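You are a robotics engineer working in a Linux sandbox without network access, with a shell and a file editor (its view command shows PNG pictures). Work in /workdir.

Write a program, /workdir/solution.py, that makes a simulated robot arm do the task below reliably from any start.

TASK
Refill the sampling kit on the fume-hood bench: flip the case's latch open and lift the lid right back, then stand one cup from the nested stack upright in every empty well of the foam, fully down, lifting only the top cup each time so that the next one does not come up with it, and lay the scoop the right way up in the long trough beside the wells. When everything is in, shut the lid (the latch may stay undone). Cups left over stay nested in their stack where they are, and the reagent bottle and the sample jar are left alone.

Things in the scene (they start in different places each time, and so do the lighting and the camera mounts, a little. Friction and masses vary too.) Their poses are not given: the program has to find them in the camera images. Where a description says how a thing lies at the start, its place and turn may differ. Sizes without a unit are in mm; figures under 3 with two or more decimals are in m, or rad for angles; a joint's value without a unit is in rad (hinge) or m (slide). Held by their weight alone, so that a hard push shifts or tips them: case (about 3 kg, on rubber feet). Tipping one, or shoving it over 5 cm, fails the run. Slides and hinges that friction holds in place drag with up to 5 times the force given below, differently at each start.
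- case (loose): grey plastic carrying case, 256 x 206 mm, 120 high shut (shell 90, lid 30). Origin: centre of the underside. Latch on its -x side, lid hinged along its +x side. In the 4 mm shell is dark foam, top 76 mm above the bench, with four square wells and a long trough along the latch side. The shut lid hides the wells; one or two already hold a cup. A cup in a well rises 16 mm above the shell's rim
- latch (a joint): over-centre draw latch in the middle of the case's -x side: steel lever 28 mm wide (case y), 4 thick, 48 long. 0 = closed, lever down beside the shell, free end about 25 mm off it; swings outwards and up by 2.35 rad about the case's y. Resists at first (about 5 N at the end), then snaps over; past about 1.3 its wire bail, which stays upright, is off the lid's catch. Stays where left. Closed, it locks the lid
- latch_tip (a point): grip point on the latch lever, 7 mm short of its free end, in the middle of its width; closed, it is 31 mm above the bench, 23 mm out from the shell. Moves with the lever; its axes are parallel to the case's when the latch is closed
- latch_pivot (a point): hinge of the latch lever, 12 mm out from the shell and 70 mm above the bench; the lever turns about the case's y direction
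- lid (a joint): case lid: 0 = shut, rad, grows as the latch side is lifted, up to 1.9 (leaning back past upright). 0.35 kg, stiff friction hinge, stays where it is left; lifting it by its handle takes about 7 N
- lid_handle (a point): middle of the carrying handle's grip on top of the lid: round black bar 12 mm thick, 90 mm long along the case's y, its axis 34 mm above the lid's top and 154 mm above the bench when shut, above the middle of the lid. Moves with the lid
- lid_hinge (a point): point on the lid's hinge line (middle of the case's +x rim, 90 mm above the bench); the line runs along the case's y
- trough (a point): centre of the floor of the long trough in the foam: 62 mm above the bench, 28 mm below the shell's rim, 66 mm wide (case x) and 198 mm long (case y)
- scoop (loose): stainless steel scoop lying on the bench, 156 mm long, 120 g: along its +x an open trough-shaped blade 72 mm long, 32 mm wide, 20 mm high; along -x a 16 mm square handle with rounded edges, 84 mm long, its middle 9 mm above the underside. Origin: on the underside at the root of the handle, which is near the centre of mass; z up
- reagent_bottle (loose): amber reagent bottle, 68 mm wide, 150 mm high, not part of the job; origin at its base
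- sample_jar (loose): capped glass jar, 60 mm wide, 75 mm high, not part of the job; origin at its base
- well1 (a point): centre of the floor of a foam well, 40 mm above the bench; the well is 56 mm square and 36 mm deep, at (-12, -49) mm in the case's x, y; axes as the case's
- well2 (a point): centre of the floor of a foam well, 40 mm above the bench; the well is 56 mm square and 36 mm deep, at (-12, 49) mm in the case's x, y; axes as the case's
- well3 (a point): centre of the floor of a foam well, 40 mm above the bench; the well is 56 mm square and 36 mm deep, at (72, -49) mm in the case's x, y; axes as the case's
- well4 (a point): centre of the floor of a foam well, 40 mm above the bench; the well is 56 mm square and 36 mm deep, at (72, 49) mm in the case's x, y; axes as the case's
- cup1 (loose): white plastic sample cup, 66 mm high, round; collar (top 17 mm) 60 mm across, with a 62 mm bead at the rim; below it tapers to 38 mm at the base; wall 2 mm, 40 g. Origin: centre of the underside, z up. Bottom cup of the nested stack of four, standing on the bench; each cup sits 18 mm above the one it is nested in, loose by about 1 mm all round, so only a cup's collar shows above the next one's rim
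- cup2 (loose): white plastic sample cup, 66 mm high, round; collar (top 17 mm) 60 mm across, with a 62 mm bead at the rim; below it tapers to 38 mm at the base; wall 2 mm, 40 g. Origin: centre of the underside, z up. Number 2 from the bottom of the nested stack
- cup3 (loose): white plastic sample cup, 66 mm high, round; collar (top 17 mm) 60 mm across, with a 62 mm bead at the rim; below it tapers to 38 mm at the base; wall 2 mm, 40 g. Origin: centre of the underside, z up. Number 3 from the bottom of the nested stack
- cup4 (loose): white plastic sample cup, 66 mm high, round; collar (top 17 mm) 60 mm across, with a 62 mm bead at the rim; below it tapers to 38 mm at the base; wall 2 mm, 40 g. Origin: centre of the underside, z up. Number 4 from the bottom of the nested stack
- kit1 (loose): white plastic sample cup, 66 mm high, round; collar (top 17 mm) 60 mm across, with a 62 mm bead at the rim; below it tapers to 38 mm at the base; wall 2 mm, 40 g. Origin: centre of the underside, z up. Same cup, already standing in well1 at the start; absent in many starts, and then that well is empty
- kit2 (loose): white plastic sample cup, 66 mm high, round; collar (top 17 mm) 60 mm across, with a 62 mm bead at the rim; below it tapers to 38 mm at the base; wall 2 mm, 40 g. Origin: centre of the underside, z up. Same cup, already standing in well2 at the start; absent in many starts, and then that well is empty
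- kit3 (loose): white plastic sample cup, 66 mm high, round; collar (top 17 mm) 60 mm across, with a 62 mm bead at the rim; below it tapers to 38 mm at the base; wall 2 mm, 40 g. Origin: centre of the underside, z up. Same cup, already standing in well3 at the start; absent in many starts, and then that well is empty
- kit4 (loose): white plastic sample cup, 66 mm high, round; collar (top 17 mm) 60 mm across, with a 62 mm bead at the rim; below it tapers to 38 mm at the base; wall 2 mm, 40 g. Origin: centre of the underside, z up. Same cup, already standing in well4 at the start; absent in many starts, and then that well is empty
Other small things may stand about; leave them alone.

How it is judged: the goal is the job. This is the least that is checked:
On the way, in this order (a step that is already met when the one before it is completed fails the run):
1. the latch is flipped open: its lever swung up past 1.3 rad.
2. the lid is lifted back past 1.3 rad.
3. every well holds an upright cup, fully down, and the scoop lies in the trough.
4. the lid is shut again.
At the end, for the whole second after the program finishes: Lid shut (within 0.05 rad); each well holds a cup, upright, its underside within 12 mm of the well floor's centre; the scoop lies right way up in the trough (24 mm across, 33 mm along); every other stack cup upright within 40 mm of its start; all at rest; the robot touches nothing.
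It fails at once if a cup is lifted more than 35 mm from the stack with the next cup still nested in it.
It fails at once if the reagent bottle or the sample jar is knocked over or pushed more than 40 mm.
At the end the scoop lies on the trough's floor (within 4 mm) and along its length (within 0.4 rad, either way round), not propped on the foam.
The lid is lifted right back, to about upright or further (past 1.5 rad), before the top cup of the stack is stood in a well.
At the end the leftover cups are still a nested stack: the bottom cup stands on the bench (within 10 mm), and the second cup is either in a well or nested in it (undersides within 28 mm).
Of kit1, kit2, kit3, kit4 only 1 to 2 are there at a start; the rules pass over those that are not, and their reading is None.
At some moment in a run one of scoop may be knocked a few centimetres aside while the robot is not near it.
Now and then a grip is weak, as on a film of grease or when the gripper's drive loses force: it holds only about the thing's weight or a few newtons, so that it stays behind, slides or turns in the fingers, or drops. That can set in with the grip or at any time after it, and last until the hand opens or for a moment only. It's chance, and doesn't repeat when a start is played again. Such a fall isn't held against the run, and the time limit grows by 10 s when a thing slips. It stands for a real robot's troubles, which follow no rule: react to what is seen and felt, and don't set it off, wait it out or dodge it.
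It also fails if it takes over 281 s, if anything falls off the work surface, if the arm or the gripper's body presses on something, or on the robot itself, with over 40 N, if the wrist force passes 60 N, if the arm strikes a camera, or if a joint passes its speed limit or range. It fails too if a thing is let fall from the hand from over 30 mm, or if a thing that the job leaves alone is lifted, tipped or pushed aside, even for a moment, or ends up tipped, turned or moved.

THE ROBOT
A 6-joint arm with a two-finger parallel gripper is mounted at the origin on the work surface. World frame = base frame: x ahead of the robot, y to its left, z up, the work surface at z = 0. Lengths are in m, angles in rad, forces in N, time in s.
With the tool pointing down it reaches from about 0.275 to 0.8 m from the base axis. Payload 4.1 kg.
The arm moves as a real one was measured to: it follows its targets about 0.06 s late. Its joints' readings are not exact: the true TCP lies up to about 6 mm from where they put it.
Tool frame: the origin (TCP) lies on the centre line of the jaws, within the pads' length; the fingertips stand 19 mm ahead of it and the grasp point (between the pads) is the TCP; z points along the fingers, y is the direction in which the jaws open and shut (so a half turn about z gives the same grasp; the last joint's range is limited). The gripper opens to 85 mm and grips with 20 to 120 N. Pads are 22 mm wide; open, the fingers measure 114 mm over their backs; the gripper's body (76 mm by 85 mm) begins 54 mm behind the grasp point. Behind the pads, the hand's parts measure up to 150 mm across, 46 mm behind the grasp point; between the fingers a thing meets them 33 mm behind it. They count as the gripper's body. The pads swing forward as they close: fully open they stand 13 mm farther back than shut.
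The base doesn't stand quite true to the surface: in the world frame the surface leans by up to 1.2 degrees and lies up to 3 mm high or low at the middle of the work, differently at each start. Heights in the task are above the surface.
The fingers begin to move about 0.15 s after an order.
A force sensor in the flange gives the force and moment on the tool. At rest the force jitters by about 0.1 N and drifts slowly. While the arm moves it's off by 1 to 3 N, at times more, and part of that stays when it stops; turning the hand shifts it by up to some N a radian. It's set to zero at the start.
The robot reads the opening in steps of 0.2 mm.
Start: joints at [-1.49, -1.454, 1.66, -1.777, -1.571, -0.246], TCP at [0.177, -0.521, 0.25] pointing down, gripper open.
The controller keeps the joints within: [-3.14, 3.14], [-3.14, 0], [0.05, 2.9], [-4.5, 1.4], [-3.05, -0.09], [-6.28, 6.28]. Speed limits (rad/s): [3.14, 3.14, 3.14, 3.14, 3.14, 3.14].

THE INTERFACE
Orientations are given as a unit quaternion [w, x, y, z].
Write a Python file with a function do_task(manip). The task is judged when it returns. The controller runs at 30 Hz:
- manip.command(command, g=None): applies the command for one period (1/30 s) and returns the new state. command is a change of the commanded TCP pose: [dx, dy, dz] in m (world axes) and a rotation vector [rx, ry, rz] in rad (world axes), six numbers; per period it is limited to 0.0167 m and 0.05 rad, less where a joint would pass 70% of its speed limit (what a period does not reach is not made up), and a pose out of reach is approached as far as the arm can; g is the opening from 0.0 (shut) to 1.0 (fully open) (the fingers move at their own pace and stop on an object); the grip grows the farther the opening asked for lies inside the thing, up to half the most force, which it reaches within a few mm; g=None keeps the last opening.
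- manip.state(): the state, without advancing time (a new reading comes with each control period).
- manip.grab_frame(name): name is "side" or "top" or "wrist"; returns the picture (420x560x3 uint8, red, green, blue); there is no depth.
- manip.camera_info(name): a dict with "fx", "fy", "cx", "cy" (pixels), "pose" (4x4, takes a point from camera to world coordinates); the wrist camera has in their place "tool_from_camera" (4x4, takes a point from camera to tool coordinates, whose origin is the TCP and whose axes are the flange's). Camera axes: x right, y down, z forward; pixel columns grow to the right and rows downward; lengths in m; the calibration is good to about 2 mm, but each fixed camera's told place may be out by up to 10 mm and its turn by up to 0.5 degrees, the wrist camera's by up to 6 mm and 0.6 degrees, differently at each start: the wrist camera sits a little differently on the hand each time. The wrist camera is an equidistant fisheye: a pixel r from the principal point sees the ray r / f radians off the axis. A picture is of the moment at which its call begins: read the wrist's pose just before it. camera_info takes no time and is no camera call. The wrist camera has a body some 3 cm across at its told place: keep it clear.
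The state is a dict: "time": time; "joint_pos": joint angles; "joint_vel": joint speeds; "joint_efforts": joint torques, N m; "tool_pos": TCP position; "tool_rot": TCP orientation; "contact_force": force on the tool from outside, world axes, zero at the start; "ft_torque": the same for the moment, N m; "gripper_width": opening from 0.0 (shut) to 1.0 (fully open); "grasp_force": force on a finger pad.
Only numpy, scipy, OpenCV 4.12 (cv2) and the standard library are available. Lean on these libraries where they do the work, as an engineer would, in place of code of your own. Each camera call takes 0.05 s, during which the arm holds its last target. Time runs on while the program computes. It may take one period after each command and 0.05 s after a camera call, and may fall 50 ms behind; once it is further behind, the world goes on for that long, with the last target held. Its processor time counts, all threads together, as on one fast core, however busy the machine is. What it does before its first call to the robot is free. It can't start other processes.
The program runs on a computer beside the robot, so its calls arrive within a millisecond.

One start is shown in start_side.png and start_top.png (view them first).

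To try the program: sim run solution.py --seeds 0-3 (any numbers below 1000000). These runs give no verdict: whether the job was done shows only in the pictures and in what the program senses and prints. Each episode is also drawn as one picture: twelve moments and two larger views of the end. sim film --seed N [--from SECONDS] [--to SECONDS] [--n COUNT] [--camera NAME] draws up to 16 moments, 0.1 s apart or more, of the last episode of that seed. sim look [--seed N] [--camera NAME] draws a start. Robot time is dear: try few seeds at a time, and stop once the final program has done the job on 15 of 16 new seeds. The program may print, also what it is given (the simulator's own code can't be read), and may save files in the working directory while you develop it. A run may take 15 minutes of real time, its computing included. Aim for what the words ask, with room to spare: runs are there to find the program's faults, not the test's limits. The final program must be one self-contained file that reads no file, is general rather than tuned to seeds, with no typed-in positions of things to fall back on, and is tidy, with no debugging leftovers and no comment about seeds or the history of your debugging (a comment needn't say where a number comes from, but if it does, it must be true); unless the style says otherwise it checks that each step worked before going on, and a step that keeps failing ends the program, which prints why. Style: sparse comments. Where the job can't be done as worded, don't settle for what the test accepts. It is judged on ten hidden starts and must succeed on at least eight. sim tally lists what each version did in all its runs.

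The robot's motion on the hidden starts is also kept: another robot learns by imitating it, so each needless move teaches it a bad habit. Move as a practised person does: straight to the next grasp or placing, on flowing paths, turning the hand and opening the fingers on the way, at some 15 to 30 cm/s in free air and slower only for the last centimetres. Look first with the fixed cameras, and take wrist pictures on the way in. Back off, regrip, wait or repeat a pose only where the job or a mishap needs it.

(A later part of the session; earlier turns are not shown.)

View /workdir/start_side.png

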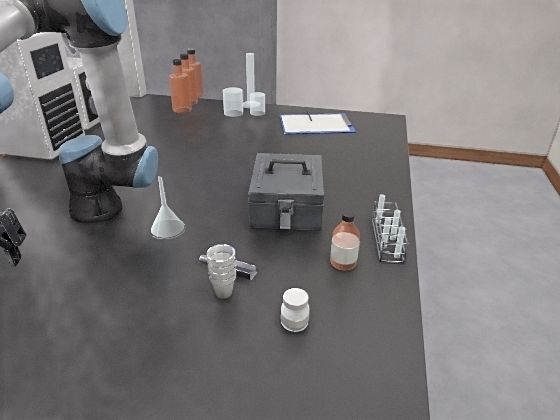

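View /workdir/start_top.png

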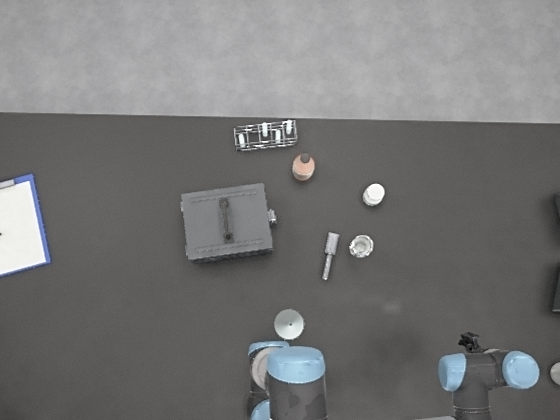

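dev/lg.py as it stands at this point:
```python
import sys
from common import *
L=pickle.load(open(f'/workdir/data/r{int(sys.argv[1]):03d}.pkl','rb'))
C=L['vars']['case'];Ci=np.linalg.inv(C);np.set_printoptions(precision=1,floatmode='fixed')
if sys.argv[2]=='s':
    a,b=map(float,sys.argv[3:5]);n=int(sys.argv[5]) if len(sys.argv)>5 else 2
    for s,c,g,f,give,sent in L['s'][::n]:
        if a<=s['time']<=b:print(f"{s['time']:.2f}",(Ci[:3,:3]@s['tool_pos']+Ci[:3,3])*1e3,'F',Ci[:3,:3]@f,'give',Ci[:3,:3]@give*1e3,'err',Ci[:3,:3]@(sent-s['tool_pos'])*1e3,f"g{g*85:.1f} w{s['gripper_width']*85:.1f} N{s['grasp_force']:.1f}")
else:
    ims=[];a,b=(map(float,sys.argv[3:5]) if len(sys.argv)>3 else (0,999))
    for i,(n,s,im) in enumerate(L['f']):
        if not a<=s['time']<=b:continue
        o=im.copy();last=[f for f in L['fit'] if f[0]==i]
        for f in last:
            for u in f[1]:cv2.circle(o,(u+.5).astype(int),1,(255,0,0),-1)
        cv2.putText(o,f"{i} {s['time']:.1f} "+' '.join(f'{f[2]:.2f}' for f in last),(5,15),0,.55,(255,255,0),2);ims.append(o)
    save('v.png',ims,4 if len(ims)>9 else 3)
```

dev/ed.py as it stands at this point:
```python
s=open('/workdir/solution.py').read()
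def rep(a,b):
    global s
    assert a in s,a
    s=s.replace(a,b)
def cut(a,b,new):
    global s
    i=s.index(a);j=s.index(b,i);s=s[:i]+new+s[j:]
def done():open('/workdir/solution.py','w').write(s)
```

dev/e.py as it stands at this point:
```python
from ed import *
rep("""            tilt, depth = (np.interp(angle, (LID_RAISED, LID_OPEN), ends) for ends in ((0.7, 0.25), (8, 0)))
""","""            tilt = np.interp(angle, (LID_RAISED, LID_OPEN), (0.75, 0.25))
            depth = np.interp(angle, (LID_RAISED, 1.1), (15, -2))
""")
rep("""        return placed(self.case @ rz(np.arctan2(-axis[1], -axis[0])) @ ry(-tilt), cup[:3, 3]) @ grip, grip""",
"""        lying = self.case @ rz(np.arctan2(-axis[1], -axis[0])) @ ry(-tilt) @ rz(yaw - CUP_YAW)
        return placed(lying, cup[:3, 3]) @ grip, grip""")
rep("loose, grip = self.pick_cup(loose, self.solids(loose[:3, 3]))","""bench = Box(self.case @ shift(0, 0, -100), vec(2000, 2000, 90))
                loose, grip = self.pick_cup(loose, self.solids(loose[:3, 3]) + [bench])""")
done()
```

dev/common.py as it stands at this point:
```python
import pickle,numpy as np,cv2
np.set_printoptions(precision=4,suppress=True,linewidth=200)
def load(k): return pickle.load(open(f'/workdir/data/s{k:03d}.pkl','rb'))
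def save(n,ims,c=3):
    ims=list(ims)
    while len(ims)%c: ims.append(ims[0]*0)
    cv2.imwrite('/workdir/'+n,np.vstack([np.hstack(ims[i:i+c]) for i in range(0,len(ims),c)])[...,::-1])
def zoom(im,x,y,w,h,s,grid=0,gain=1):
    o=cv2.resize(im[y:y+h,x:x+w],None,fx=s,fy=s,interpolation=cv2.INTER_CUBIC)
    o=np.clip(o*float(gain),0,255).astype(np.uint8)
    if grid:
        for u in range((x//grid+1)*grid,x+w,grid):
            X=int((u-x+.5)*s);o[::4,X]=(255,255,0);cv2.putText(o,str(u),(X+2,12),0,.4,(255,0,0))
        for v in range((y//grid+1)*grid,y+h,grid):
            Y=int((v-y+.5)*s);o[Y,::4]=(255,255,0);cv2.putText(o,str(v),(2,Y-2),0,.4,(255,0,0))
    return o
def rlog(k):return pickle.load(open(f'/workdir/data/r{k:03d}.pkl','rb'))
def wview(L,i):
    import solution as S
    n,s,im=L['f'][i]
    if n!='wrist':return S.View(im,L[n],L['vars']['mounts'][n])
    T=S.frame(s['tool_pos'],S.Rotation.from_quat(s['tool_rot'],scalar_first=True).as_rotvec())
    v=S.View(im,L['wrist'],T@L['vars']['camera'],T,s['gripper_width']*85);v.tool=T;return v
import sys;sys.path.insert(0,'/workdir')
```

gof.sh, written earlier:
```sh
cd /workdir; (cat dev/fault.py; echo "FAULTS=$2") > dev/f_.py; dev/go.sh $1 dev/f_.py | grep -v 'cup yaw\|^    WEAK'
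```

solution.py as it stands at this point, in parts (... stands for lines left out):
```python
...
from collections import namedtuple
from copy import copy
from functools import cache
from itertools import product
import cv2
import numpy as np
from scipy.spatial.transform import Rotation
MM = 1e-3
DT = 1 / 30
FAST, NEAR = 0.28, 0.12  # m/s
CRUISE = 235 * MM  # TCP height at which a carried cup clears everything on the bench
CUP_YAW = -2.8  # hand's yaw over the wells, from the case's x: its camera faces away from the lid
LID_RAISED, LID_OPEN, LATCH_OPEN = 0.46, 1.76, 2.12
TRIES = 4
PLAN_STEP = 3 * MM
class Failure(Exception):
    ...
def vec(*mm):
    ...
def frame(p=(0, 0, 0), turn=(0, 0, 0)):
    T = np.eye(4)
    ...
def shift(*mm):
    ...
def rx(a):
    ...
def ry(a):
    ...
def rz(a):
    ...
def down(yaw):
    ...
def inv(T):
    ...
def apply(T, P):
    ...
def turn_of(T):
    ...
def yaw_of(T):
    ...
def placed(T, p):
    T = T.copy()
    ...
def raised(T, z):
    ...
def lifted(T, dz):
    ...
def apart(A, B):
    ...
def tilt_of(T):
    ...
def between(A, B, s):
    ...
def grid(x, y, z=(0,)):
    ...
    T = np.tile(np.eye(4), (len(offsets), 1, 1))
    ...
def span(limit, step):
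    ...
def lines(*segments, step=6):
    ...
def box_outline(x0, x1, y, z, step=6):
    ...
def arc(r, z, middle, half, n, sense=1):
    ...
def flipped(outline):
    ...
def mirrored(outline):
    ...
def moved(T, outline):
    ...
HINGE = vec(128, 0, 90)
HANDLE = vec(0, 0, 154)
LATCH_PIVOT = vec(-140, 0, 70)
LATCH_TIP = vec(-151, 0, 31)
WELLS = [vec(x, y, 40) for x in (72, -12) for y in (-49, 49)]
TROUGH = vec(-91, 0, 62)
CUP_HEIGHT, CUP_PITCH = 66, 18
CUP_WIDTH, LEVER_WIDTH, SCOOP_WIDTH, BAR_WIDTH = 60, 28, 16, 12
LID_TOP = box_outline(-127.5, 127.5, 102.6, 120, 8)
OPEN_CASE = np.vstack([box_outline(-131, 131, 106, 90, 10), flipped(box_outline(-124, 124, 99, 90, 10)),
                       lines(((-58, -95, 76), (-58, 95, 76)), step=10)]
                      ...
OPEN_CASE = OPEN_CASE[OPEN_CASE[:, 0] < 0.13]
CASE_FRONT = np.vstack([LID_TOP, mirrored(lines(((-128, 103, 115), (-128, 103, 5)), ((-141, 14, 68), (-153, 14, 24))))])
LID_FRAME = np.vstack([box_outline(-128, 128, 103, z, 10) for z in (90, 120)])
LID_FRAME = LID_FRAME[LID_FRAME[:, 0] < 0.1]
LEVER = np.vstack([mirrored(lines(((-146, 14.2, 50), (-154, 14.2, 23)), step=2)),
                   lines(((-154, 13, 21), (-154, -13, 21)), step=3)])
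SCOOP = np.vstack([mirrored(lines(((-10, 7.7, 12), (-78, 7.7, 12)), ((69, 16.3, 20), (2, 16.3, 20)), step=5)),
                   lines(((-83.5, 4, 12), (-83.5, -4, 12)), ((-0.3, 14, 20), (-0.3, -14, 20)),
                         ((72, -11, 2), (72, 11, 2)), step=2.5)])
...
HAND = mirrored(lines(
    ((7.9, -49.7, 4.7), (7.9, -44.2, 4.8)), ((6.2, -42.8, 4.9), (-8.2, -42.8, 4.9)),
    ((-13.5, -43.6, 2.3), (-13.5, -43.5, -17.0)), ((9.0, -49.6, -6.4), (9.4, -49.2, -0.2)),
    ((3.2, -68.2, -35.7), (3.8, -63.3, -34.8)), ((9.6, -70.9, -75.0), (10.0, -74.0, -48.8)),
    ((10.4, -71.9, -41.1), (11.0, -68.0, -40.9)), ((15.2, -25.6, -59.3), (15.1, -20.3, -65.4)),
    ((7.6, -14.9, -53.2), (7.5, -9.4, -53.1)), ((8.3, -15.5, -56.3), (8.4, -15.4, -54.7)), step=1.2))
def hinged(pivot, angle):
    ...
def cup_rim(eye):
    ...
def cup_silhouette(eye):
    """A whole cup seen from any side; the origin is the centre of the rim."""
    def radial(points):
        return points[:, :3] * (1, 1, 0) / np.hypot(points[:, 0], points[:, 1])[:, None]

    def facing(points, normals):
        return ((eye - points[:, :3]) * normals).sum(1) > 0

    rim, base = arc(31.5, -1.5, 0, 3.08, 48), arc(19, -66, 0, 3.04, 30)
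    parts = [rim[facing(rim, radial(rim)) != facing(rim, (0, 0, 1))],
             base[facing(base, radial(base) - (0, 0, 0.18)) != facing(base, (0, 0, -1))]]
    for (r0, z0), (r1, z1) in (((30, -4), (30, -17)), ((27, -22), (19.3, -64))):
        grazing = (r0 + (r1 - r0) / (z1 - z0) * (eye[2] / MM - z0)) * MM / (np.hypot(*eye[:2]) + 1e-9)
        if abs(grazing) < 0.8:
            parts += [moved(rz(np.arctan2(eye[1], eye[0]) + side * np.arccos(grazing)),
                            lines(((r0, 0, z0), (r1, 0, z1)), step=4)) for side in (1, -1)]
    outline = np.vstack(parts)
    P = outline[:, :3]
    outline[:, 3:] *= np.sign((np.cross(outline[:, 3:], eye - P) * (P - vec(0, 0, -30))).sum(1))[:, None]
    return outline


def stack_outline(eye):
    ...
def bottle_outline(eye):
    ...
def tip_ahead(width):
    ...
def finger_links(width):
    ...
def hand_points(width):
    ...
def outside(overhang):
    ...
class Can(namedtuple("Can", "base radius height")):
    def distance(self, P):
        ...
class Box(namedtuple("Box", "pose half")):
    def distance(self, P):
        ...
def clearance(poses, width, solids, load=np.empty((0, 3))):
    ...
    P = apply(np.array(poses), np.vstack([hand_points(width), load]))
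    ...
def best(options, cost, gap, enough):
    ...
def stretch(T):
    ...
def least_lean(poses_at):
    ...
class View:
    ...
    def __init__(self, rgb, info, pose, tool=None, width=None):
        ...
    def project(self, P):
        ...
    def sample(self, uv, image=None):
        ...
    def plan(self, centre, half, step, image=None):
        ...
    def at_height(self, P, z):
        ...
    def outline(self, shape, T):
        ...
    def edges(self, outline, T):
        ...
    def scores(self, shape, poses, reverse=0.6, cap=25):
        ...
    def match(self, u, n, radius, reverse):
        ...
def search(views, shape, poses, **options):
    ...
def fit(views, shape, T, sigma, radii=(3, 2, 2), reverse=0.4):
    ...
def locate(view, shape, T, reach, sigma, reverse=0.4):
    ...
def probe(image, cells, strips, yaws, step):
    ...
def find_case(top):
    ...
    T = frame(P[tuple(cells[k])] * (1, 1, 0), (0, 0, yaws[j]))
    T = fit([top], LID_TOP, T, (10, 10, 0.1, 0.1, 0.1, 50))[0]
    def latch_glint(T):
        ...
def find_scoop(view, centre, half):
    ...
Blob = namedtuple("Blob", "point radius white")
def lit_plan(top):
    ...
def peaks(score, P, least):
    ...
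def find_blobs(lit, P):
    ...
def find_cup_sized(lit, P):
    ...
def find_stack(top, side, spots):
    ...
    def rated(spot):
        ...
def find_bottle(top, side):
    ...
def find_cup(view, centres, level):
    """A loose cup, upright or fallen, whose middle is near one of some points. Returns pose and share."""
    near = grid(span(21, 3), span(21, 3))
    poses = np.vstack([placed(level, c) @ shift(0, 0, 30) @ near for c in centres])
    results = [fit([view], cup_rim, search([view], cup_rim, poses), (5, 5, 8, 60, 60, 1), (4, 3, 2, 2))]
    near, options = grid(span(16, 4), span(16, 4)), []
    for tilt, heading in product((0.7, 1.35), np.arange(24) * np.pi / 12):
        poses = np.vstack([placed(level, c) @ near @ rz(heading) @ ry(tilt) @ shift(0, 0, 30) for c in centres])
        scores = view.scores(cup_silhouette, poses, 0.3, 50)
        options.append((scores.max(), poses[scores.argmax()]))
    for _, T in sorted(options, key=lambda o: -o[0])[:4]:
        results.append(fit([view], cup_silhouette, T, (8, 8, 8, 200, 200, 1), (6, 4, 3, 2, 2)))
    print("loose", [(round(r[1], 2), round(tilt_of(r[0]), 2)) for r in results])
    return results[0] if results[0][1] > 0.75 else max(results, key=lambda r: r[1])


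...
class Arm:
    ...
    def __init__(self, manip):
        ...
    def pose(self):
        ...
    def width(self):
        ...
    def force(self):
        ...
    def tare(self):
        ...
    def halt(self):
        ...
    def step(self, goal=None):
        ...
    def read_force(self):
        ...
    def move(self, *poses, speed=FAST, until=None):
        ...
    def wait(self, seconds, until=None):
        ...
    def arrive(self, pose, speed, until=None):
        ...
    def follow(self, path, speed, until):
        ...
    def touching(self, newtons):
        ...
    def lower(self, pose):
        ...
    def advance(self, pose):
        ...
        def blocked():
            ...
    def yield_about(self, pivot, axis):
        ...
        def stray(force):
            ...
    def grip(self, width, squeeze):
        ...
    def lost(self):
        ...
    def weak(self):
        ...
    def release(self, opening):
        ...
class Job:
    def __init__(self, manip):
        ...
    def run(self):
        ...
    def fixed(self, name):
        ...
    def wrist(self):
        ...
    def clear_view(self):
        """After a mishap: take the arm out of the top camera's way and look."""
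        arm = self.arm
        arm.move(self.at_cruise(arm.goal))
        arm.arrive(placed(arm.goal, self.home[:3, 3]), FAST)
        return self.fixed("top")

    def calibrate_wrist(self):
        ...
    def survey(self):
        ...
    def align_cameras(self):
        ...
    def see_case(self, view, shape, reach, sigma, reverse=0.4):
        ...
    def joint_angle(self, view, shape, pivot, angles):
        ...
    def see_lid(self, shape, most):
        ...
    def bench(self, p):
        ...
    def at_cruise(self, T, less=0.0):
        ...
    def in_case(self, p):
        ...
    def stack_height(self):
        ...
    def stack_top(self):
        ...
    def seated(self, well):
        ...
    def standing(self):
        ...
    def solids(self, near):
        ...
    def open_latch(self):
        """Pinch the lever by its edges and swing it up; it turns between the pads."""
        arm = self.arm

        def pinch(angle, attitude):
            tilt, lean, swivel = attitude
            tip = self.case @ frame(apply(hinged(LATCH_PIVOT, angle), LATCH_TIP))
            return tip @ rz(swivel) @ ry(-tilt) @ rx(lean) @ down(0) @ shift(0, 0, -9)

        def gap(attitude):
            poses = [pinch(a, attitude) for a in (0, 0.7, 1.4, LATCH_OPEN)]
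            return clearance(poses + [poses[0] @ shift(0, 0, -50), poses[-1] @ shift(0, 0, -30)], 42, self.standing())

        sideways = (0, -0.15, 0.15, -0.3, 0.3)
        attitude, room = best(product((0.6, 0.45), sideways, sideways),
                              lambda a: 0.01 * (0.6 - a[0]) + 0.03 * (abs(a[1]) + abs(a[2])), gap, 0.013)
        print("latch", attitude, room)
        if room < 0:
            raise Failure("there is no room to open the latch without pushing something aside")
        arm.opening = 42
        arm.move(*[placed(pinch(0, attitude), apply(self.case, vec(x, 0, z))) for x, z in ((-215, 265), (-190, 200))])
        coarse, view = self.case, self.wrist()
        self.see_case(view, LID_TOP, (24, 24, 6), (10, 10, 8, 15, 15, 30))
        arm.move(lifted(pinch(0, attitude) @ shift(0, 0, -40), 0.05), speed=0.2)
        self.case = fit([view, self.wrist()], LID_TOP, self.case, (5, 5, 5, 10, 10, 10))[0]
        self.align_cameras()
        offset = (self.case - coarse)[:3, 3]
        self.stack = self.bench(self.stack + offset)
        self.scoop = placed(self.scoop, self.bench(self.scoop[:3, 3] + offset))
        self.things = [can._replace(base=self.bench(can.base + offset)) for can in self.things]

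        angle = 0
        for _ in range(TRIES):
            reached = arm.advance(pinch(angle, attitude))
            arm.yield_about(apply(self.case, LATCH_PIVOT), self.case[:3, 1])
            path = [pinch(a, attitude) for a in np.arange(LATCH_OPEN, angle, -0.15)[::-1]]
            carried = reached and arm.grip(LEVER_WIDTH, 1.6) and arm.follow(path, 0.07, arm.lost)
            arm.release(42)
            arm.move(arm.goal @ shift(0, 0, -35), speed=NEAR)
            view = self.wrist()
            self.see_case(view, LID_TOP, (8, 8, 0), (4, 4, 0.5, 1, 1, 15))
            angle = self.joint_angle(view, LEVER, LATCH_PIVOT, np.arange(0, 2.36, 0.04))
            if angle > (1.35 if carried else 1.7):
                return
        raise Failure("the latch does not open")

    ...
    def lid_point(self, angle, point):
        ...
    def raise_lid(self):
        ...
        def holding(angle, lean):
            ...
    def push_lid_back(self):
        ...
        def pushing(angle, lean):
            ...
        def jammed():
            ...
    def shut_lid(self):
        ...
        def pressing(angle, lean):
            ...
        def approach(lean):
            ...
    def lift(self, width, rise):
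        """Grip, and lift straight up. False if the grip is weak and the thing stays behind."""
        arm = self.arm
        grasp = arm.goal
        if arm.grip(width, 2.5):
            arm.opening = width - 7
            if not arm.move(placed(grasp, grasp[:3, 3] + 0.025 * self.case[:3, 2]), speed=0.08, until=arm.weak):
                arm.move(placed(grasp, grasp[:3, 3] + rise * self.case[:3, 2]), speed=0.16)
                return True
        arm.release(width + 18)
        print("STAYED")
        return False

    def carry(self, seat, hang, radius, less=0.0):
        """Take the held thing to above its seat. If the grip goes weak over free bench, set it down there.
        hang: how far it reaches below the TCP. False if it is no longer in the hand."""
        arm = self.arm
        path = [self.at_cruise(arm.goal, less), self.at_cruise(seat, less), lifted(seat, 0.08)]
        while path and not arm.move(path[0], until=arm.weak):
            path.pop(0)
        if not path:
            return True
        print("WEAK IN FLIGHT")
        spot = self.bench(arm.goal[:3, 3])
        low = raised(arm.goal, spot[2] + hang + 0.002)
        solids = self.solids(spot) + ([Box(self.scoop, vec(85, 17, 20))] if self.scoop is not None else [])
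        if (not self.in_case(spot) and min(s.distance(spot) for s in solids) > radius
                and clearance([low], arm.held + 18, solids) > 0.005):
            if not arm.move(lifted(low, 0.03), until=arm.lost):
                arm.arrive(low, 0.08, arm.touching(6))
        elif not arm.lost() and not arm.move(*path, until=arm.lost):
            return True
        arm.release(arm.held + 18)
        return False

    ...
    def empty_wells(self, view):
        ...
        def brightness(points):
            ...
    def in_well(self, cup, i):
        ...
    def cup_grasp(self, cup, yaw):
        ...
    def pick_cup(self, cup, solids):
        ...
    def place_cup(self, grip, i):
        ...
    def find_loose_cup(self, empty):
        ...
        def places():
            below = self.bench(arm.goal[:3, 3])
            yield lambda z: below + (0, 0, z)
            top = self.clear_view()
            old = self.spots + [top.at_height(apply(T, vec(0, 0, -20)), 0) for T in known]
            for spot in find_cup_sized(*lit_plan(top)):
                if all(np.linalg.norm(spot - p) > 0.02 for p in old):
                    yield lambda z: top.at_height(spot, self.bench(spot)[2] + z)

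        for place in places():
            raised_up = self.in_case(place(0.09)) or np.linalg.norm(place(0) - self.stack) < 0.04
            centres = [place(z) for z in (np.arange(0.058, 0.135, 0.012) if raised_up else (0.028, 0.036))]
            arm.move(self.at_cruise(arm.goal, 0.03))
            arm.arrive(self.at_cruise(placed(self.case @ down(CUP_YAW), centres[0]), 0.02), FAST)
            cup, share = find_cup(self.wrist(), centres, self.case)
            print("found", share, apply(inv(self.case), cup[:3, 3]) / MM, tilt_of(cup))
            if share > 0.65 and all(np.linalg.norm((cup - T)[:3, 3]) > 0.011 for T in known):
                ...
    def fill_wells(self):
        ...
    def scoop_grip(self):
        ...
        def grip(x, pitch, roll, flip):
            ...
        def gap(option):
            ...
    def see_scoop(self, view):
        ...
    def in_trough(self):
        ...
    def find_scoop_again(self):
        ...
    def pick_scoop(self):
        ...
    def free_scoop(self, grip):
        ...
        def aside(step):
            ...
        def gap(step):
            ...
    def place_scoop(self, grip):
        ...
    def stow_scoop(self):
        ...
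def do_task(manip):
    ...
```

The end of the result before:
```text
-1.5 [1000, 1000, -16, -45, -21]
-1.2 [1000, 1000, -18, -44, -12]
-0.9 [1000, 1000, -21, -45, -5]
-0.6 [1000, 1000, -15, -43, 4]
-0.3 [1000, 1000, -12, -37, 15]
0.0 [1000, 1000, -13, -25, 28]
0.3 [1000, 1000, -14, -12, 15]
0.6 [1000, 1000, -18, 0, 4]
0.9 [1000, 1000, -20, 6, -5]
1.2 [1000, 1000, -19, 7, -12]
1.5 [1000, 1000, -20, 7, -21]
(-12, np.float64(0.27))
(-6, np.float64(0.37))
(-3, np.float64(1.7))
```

```bash
cd /workdir; dev/gof.sh 6 "[(60,1,0.85,'drop'),(16,1,0.8,'drop')]"; cd dev; python3 lg.py 13 s 12.2 14.9 4; python3 lg.py 13 f 15 130
```

View /workdir/v.png

```text
seed 6: ran (26.51 s, 0.49 s of it while the program computed)
  peaks (forces smoothed over 0.04 s; joint_speed as a share of its limit): {'wrist_N': 13.96, 'joint_speed': 0.58}
  printed:
    [0.3] stack [118, 58] 1
    [0.3] latch (0.6, 0, 0) 0.013
    [2.8] case 1.0 [7.355 2.448 4.193] [10.675 -5.141  9.105]
    [6.9] case 1.0 [-0.933  0.106  0.126] [0.003 0.064 0.825]
    [6.9] angle 1.88
    [8.2] case 0.979 [0.852 0.901 0.267] [ 2.575  1.004 -1.113]
    [10.7] angle 0.47
    [14.9] angle 1.74
    [15.7] case 0.79 [ 5.07  -1.428 -0.289] [-0.139 -0.138  1.131]
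    [15.7] wells [0.764 0.638 0.777 1.844]
    [17.7] rim 0.882 [ 2.89  -3.2    3.106] 0.014
    [19.6] FAULT 60 drop
    [19.8] WEAK IN FLIGHT
    [20.7] loose [(np.float64(0.45), np.float64(0.05)), (np.float64(0.6), np.float64(0.76)), (np.float64(0.61), np.float64(0.72)), (np.float64(0.6), np.float64(0.79)), (np.float64(0.55), np.float64(0.73))]
    [20.7] found 0.612 [-352.414  206.494  147.66 ] 0.725
    [25.2] loose [(np.float64(0.26), np.float64(0.04)), (np.float64(0.61), np.float64(1.41)), (np.float64(0.56), np.float64(0.6)), (np.float64(0.34), np.float64(0.65)), (np.float64(0.59), np.float64(0.6))]
    [25.2] found 0.612 [-171.999  -50.017   47.063] 1.405
    [25.2] Stopped: a cup slipped from the hand and cannot be found.
    log 13
seed 6 drawn, picture: /workdir/pics/film_99_6.png
1 run
12.22 [-137.0   47.4  234.9] F [0.3 0.2 0.7] give [ 0.0 -0.0 -0.0] err [-1.3  0.3 -2.3] g32.0 w32.0 N0.0
12.36 [-148.6   49.9  213.0] F [-1.3 -0.9 -0.4] give [ 0.0 -0.0 -0.0] err [-1.0  0.3 -2.1] g32.0 w32.0 N0.0
12.49 [-148.5   51.4  195.3] F [-1.9  0.6 -1.2] give [ 0.0 -0.0 -0.0] err [ 1.1  0.0 -1.3] g32.0 w32.0 N0.0
12.62 [-134.2   51.6  183.2] F [-1.4 -0.5 -0.4] give [ 0.0 -0.0 -0.0] err [ 2.0 -0.0 -1.0] g32.0 w32.0 N0.0
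12.76 [-119.9   51.7  177.6] F [ 0.2  1.4 -1.4] give [ 0.0 -0.0 -0.0] err [ 1.2 -0.2  0.1] g32.0 w32.0 N0.0
12.89 [-111.1   51.6  183.2] F [ 0.4  0.8 -1.3] give [ 0.0 -0.0 -0.0] err [ 0.7 -0.1  1.1] g32.0 w32.0 N0.0
13.03 [-104.7   51.4  192.2] F [-10.2   1.2  -0.6] give [ 0.0 -0.0 -0.0] err [1.4 0.1 1.1] g32.0 w32.0 N0.0
13.16 [-98.7  51.3 201.7] F [-9.0 -0.4  0.3] give [ 0.0 -0.0 -0.0] err [1.4 0.2 1.1] g32.0 w32.0 N1.3
13.29 [-91.5  51.4 215.0] F [-3.5 -1.5 -5.7] give [ 0.0 -0.0 -0.0] err [1.4 0.1 2.1] g32.0 w32.0 N2.3
13.43 [-79.7  51.6 235.3] F [-0.2 -0.4 -6.6] give [ 0.0 -0.0 -0.0] err [ 1.7 -0.1  2.9] g32.0 w32.0 N2.2
13.56 [-64.8  51.6 256.7] F [ 0.7  0.5 -6.7] give [ 0.0 -0.0 -0.0] err [ 1.8 -0.1  2.7] g32.0 w32.0 N2.2
13.69 [-48.0  51.5 276.5] F [-0.6 -0.1 -6.2] give [ 0.0 -0.0 -0.0] err [ 2.1 -0.1  2.4] g32.0 w32.0 N2.2
13.82 [-29.4  51.5 294.4] F [-1.6 -0.7 -5.5] give [ 0.0 -0.0 -0.0] err [ 2.3 -0.1  2.3] g32.0 w32.0 N2.2
13.96 [ -9.0  51.5 310.0] F [-1.7 -0.0 -7.0] give [ 0.0 -0.0 -0.0] err [ 2.5 -0.1  2.0] g32.0 w32.0 N2.3
14.09 [ 13.4  51.4 322.3] F [-1.5 -1.1 -6.1] give [ 0.0 -0.0 -0.0] err [ 2.8 -0.0  1.6] g32.0 w32.0 N2.4
14.22 [ 37.2  51.2 331.6] F [-2.3 -1.9 -2.9] give [ 0.0 -0.0 -0.0] err [3.0 0.1 1.1] g32.0 w32.0 N2.2
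14.36 [ 61.8  51.0 338.4] F [-2.7 -2.2 -0.8] give [ 0.0 -0.0 -0.0] err [3.1 0.3 0.7] g32.0 w32.0 N2.0
14.49 [ 87.0  51.0 342.8] F [-3.0 -2.2  0.4] give [ 0.0 -0.0 -0.0] err [3.1 0.3 0.2] g32.0 w32.0 N1.7
14.62 [112.5  50.9 344.4] F [-3.3 -2.4  1.5] give [ 0.0 -0.0 -0.0] err [ 3.1  0.3 -0.1] g32.0 w32.0 N1.6
14.76 [137.7  51.0 343.6] F [-3.1 -1.7  1.7] give [ 0.0 -0.0 -0.0] err [ 2.9  0.3 -0.4] g32.0 w32.0 N1.5
```

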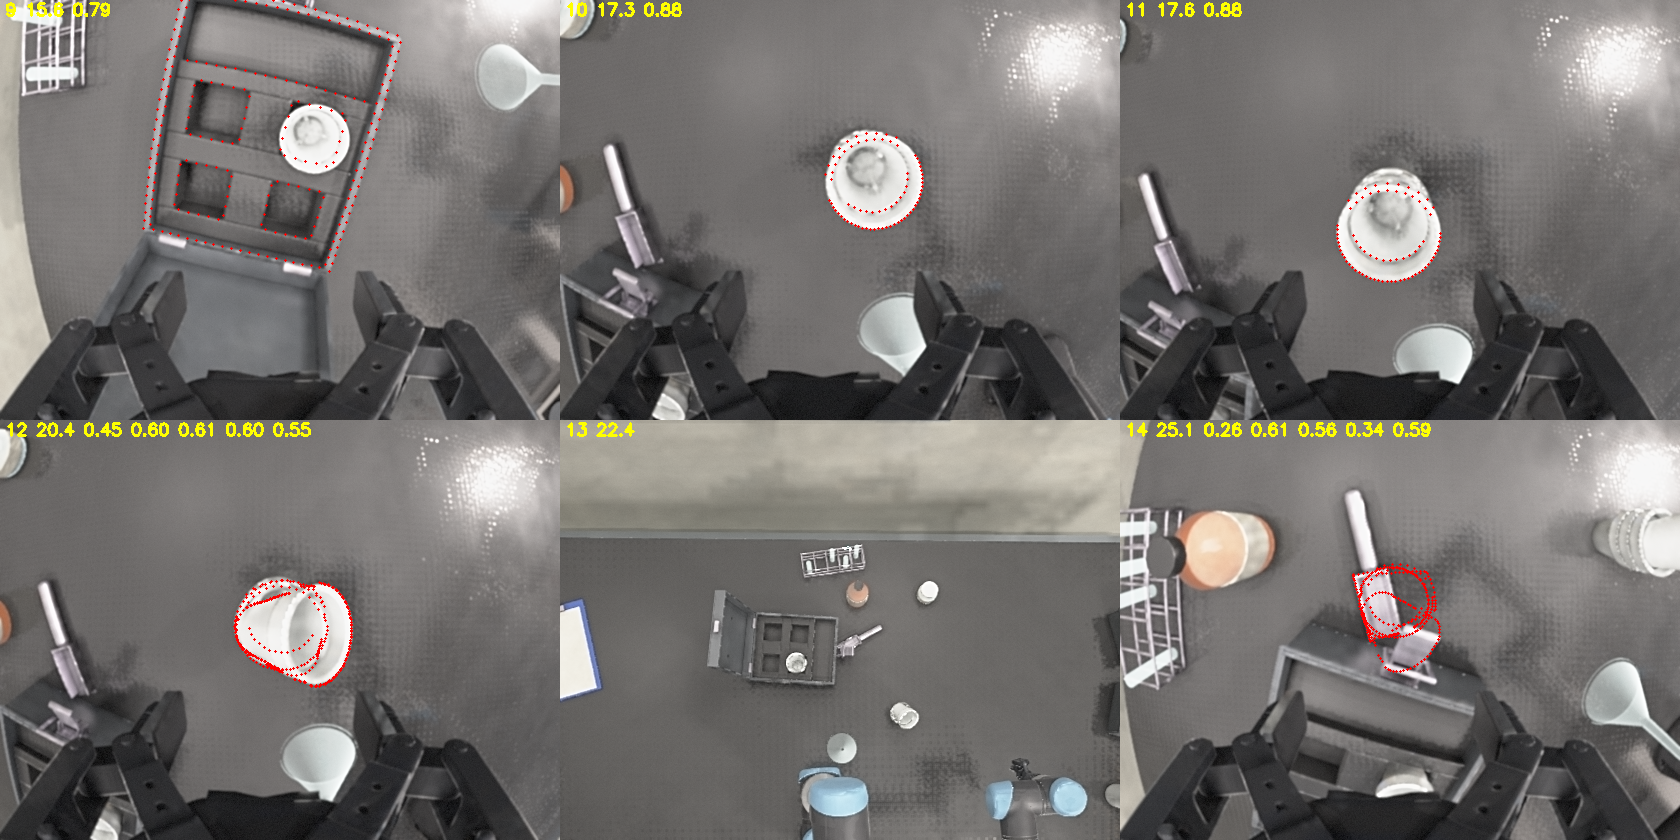

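```bash
cd /workdir/dev; cat > e.py <<'E'
from ed import *
cut('''    print("loose"''','# ------','''    body = grid((-12, 0, 12), (-12, 0, 12), (-8, -25, -42))[:, :3, 3]
    print("loose", [(round(r[1], 2), round(tilt_of(r[0]), 2), round(np.percentile(view.sample(view.project(apply(r[0], body))), 15))) for r in results])
    results = [(T, share * (np.percentile(view.sample(view.project(apply(T, body))), 15) > 140))
               for T, share in results]
    return results[0] if results[0][1] > 0.75 else max(results, key=lambda r: r[1])


''')
rep("if share > 0.65 and all(","if share > 0.5 and all(")
rep("        grasp = arm.goal\n        if arm.grip(width","        grasp = self.taken_at = arm.goal\n        if arm.grip(width")
cut('''        """Take the held thing''','''        arm = self.arm''','''        """Take the held thing to above its seat. If the grip goes weak on the way, put the thing back or
        on free bench. hang: how far it reaches below the TCP. False if it is no longer in the hand."""
''')
cut('''        if (not self.in_case(spot) and min''','''        elif not arm.lost() and not''','''        back = apart(arm.goal, self.taken_at) < 0.05
        if back or (not self.in_case(spot) and min(s.distance(spot) for s in solids) > radius
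                    and clearance([low], arm.held + 18, solids) > 0.005):
            low = self.taken_at if back else low
            if not arm.move(raised(low, arm.goal[2, 3]), lifted(low, 0.03), until=arm.lost):
                arm.arrive(low, 0.08, arm.touching(6))
''')
done()
E
python3 e.py; cat > t24.py <<'E'
from common import *
from solution import *
for k,i in ((12,13),(12,15),(13,12),(13,14),(9,None)):
    L=rlog(k)
    from collections import Counter
    for i in ([i] if i else [a for a,n in Counter(f[0] for f in L['fit']).items() if n==5]):
        v=wview(L,i);body = grid((-12, 0, 12), (-12, 0, 12), (-8, -25, -42))[:, :3, 3]
        print(k,i,[(round(float(f[2]),2),round(np.percentile(v.sample(v.project(apply(f[3], body))), 15))) for f in L['fit'] if f[0]==i])
for k in range(1,14):
    L=rlog(k);o=[]
    for f in L['fit']:
        if len(f[1])==76:v=wview(L,f[0]);o.append(round(np.percentile(v.sample(v.project(apply(f[3], body))), 15)))
    print(k,o)
E
python3 t24.py
```

```text
12 13 [(0.09, 85), (0.31, 108), (0.2, 87), (0.16, 79), (0.29, 108)]
12 15 [(0.29, 113), (0.99, 246), (0.91, 246), (0.55, 246), (0.42, 246)]
13 12 [(0.45, 178), (0.6, 188), (0.61, 187), (0.6, 187), (0.55, 187)]
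13 14 [(0.26, 86), (0.61, 90), (0.56, 87), (0.34, 88), (0.59, 91)]
9 14 [(0.88, 138), (0.57, 156), (0.83, 144), (0.58, 156), (0.49, 161)]
1 [148, 149, 143, 149, 145, 139, 150, 145, 156, 152, 102, 103]
2 [143, 148, 171, 196, 155, 147, 173, 206, 163, 146, 174, 191]
3 [193, 178, 183, 206, 183, 177, 177, 195]
4 [168, 187, 186, 181, 198, 183, 175, 171]
5 [153, 156, 152, 142, 158, 161, 153, 186]
6 [147, 122, 147, 166, 144, 119, 148, 172, 135, 120, 161, 175]
7 [160, 155, 149, 142, 159, 157, 155, 174]
8 [155, 165, 169, 185, 153, 167, 176, 199, 164, 166, 157, 185]
9 [132, 131, 138, 134, 138, 110, 134, 132, 124, 138, 142, 135, 142, 125, 133]
10 []
11 []
12 [181, 159, 85, 113]
13 [184, 160, 178, 86]
```

```bash
cd /workdir/dev; cat > e.py <<'E'
from ed import *
cut('''    for _, T in sorted(options, key''','# ------','''    body = grid((-12, 0, 12), (-12, 0, 12), (-8, -25, -42))[:, :3, 3]
    for _, T in sorted(options, key=lambda o: -o[0])[:4]:
        T, share = fit([view], cup_silhouette, T, (8, 8, 8, 200, 200, 1), (6, 4, 3, 2, 2))
        if np.percentile(view.sample(view.project(apply(T, body))), 15) > 1.2 * np.median(view.grey):
            results.append((T, share))
    print("loose", [(round(r[1], 2), round(tilt_of(r[0]), 2)) for r in results])
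    return results[0] if results[0][1] > 0.75 else max(results, key=lambda r: r[1])


''')
done()
E
python3 e.py; cd ..; dev/gof.sh 6 "[(60,1,0.85,'drop'),(60,3,0.8,'weak'),(16,1,0.8,'drop')]"; cd dev;  python3 lg.py 14 f 19 130
```

View /workdir/v.png

```text
seed 6: ran (24.76 s, 0.51 s of it while the program computed)
  peaks (forces smoothed over 0.04 s; joint_speed as a share of its limit): {'wrist_N': 13.92, 'joint_speed': 0.58}
  printed:
    [0.4] stack [118, 58] 1
    [0.4] latch (0.6, 0, 0) 0.013
    [2.8] case 1.0 [7.353 2.403 4.21 ] [10.162 -5.083  8.781]
    [6.9] case 1.0 [-0.903  0.167  0.067] [-0.004  0.055  0.923]
    [6.9] angle 1.88
    [8.2] case 0.979 [0.855 0.808 0.273] [ 2.671  0.815 -1.362]
    [10.8] angle 0.47
    [14.9] angle 1.74
    [15.7] case 0.79 [ 5.094 -1.376 -0.355] [-0.016 -0.262  1.532]
    [15.7] wells [0.763 0.636 0.768 1.832]
    [17.7] rim 0.901 [ 2.862 -3.051  3.023] 0.014
    [19.6] FAULT 60 drop
    [19.8] WEAK IN FLIGHT
    [20.8] loose [(np.float64(0.5), np.float64(0.05)), (np.float64(0.55), np.float64(0.71)), (np.float64(0.66), np.float64(0.67)), (np.float64(0.53), np.float64(0.63)), (np.float64(0.44), np.float64(1.36))]
    [20.8] found 0.656 [-346.262  181.923  127.451] 0.671
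    [23.5] rim 0.409 [ 0.38   3.907 -0.262] 0.556
    [23.5] Stopped: the wrist camera does not find the cup.
    log 14
seed 6 drawn, picture: /workdir/pics/film_100_6.png
1 run
```

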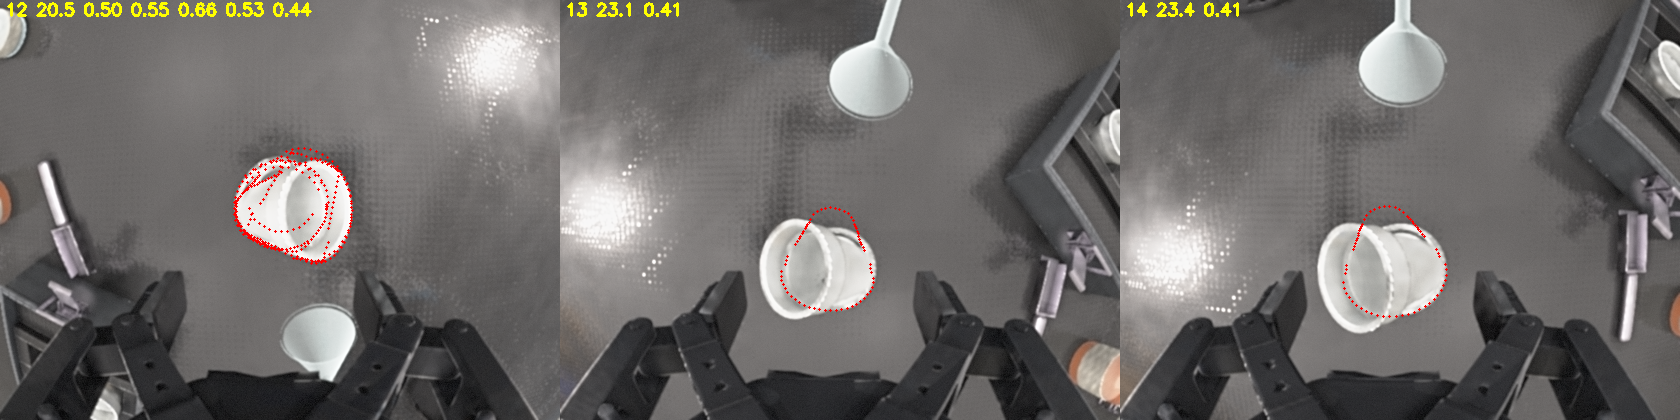

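```bash
cd /workdir/dev; cat > e.py <<'E'
from ed import *
rep("""(P - vec(0, 0, -30))).sum(1))[:, None]
    return outline""","""(P - vec(0, 0, -30))).sum(1))[:, None]
    if eye[2] > 0.3 * np.linalg.norm(eye):
        return np.vstack([outline, arc(28.2, -1.9, np.arctan2(eye[1], eye[0]), 1.3, 30, -1)])
    return outline""")
rep("product((0.7, 1.35),","product((0.55, 0.95, 1.35),")
rep("key=lambda o: -o[0])[:4]","key=lambda o: -o[0])[:6]")
done()
E
python3 e.py; cat > t24.py <<'E'
from common import *
from solution import *
import time
ims=[]
for k,i,p,zs in ((12,15,(-180,45),0),(13,12,None,1),(14,12,None,1),(14,13,None,1),(14,14,None,1),(13,14,(-172,-50),0)):
    L=rlog(k);v=wview(L,i);C=L['vars']['case'];b=L['vars']['stack'] if p is None else apply(C,vec(*p,0))
    t=time.process_time();T,s=find_cup(v,[b+(0,0,z) for z in (np.arange(0.058, 0.135, 0.012) if zs else (.028,.036))],C)
    print(s,apply(inv(C),T[:3,3])*1e3,T[:3,2],time.process_time()-t)
    o=v.rgb.copy()
    for u in v.edges(v.outline(cup_silhouette,T),T)[0]:cv2.circle(o,(u+.5).astype(int),1,(255,0,0),-1)
    ims.append(o)
save('v.png',ims)
E
python3 t24.py
```

View /workdir/v.png

```text
loose [(np.float64(0.24), np.float64(0.02)), (np.float64(0.91), np.float64(1.42)), (np.float64(0.99), np.float64(1.32)), (np.float64(0.39), np.float64(0.99)), (np.float64(0.24), np.float64(1.15)), (np.float64(0.37), np.float64(1.11)), (np.float64(0.55), np.float64(1.26))]
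0.9852941176470589 [-180.5366   35.4355   39.719 ] [0.798  0.5479 0.2512] 0.4188423910000001
loose [(np.float64(0.28), np.float64(0.07)), (np.float64(0.48), np.float64(0.63)), (np.float64(0.42), np.float64(1.34)), (np.float64(0.53), np.float64(0.53)), (np.float64(0.4), np.float64(0.58)), (np.float64(0.41), np.float64(1.34)), (np.float64(0.73), np.float64(0.72))]
0.7319587628865979 [-351.2174  209.1577  142.2308] [-0.5656 -0.3444  0.7493] 1.228369052
loose [(np.float64(0.5), np.float64(0.05)), (np.float64(0.54), np.float64(0.62)), (np.float64(0.52), np.float64(1.34)), (np.float64(0.4), np.float64(1.07)), (np.float64(0.51), np.float64(1.02)), (np.float64(0.56), np.float64(0.91)), (np.float64(0.42), np.float64(1.27))]
0.5625 [-338.0138  208.9171   86.9267] [-0.7047 -0.3617  0.6103] 1.0679611870000003
loose [(np.float64(0.37), np.float64(0.02)), (np.float64(0.47), np.float64(1.39)), (np.float64(0.34), np.float64(1.12)), (np.float64(0.42), np.float64(0.48)), (np.float64(0.34), np.float64(1.46)), (np.float64(0.5), np.float64(1.34)), (np.float64(0.51), np.float64(0.55))]
0.5051546391752577 [-346.911   201.1336  162.3258] [-0.4643 -0.2392  0.8528] 1.1174980240000005
loose [(np.float64(0.41), np.float64(0.03)), (np.float64(0.41), np.float64(0.64)), (np.float64(0.52), np.float64(1.46)), (np.float64(0.46), np.float64(1.29)), (np.float64(0.45), np.float64(0.9)), (np.float64(0.33), np.float64(1.04)), (np.float64(0.48), np.float64(1.46))]
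0.515625 [-368.4959  160.6724   82.4749] [ 0.8441 -0.5255  0.1067] 1.0608464709999996
loose [(np.float64(0.26), np.float64(0.04))]
0.2631578947368421 [-192.0301  -24.3554   62.5523] [ 0.0343 -0.0196  0.9992] 0.3598118399999999
```

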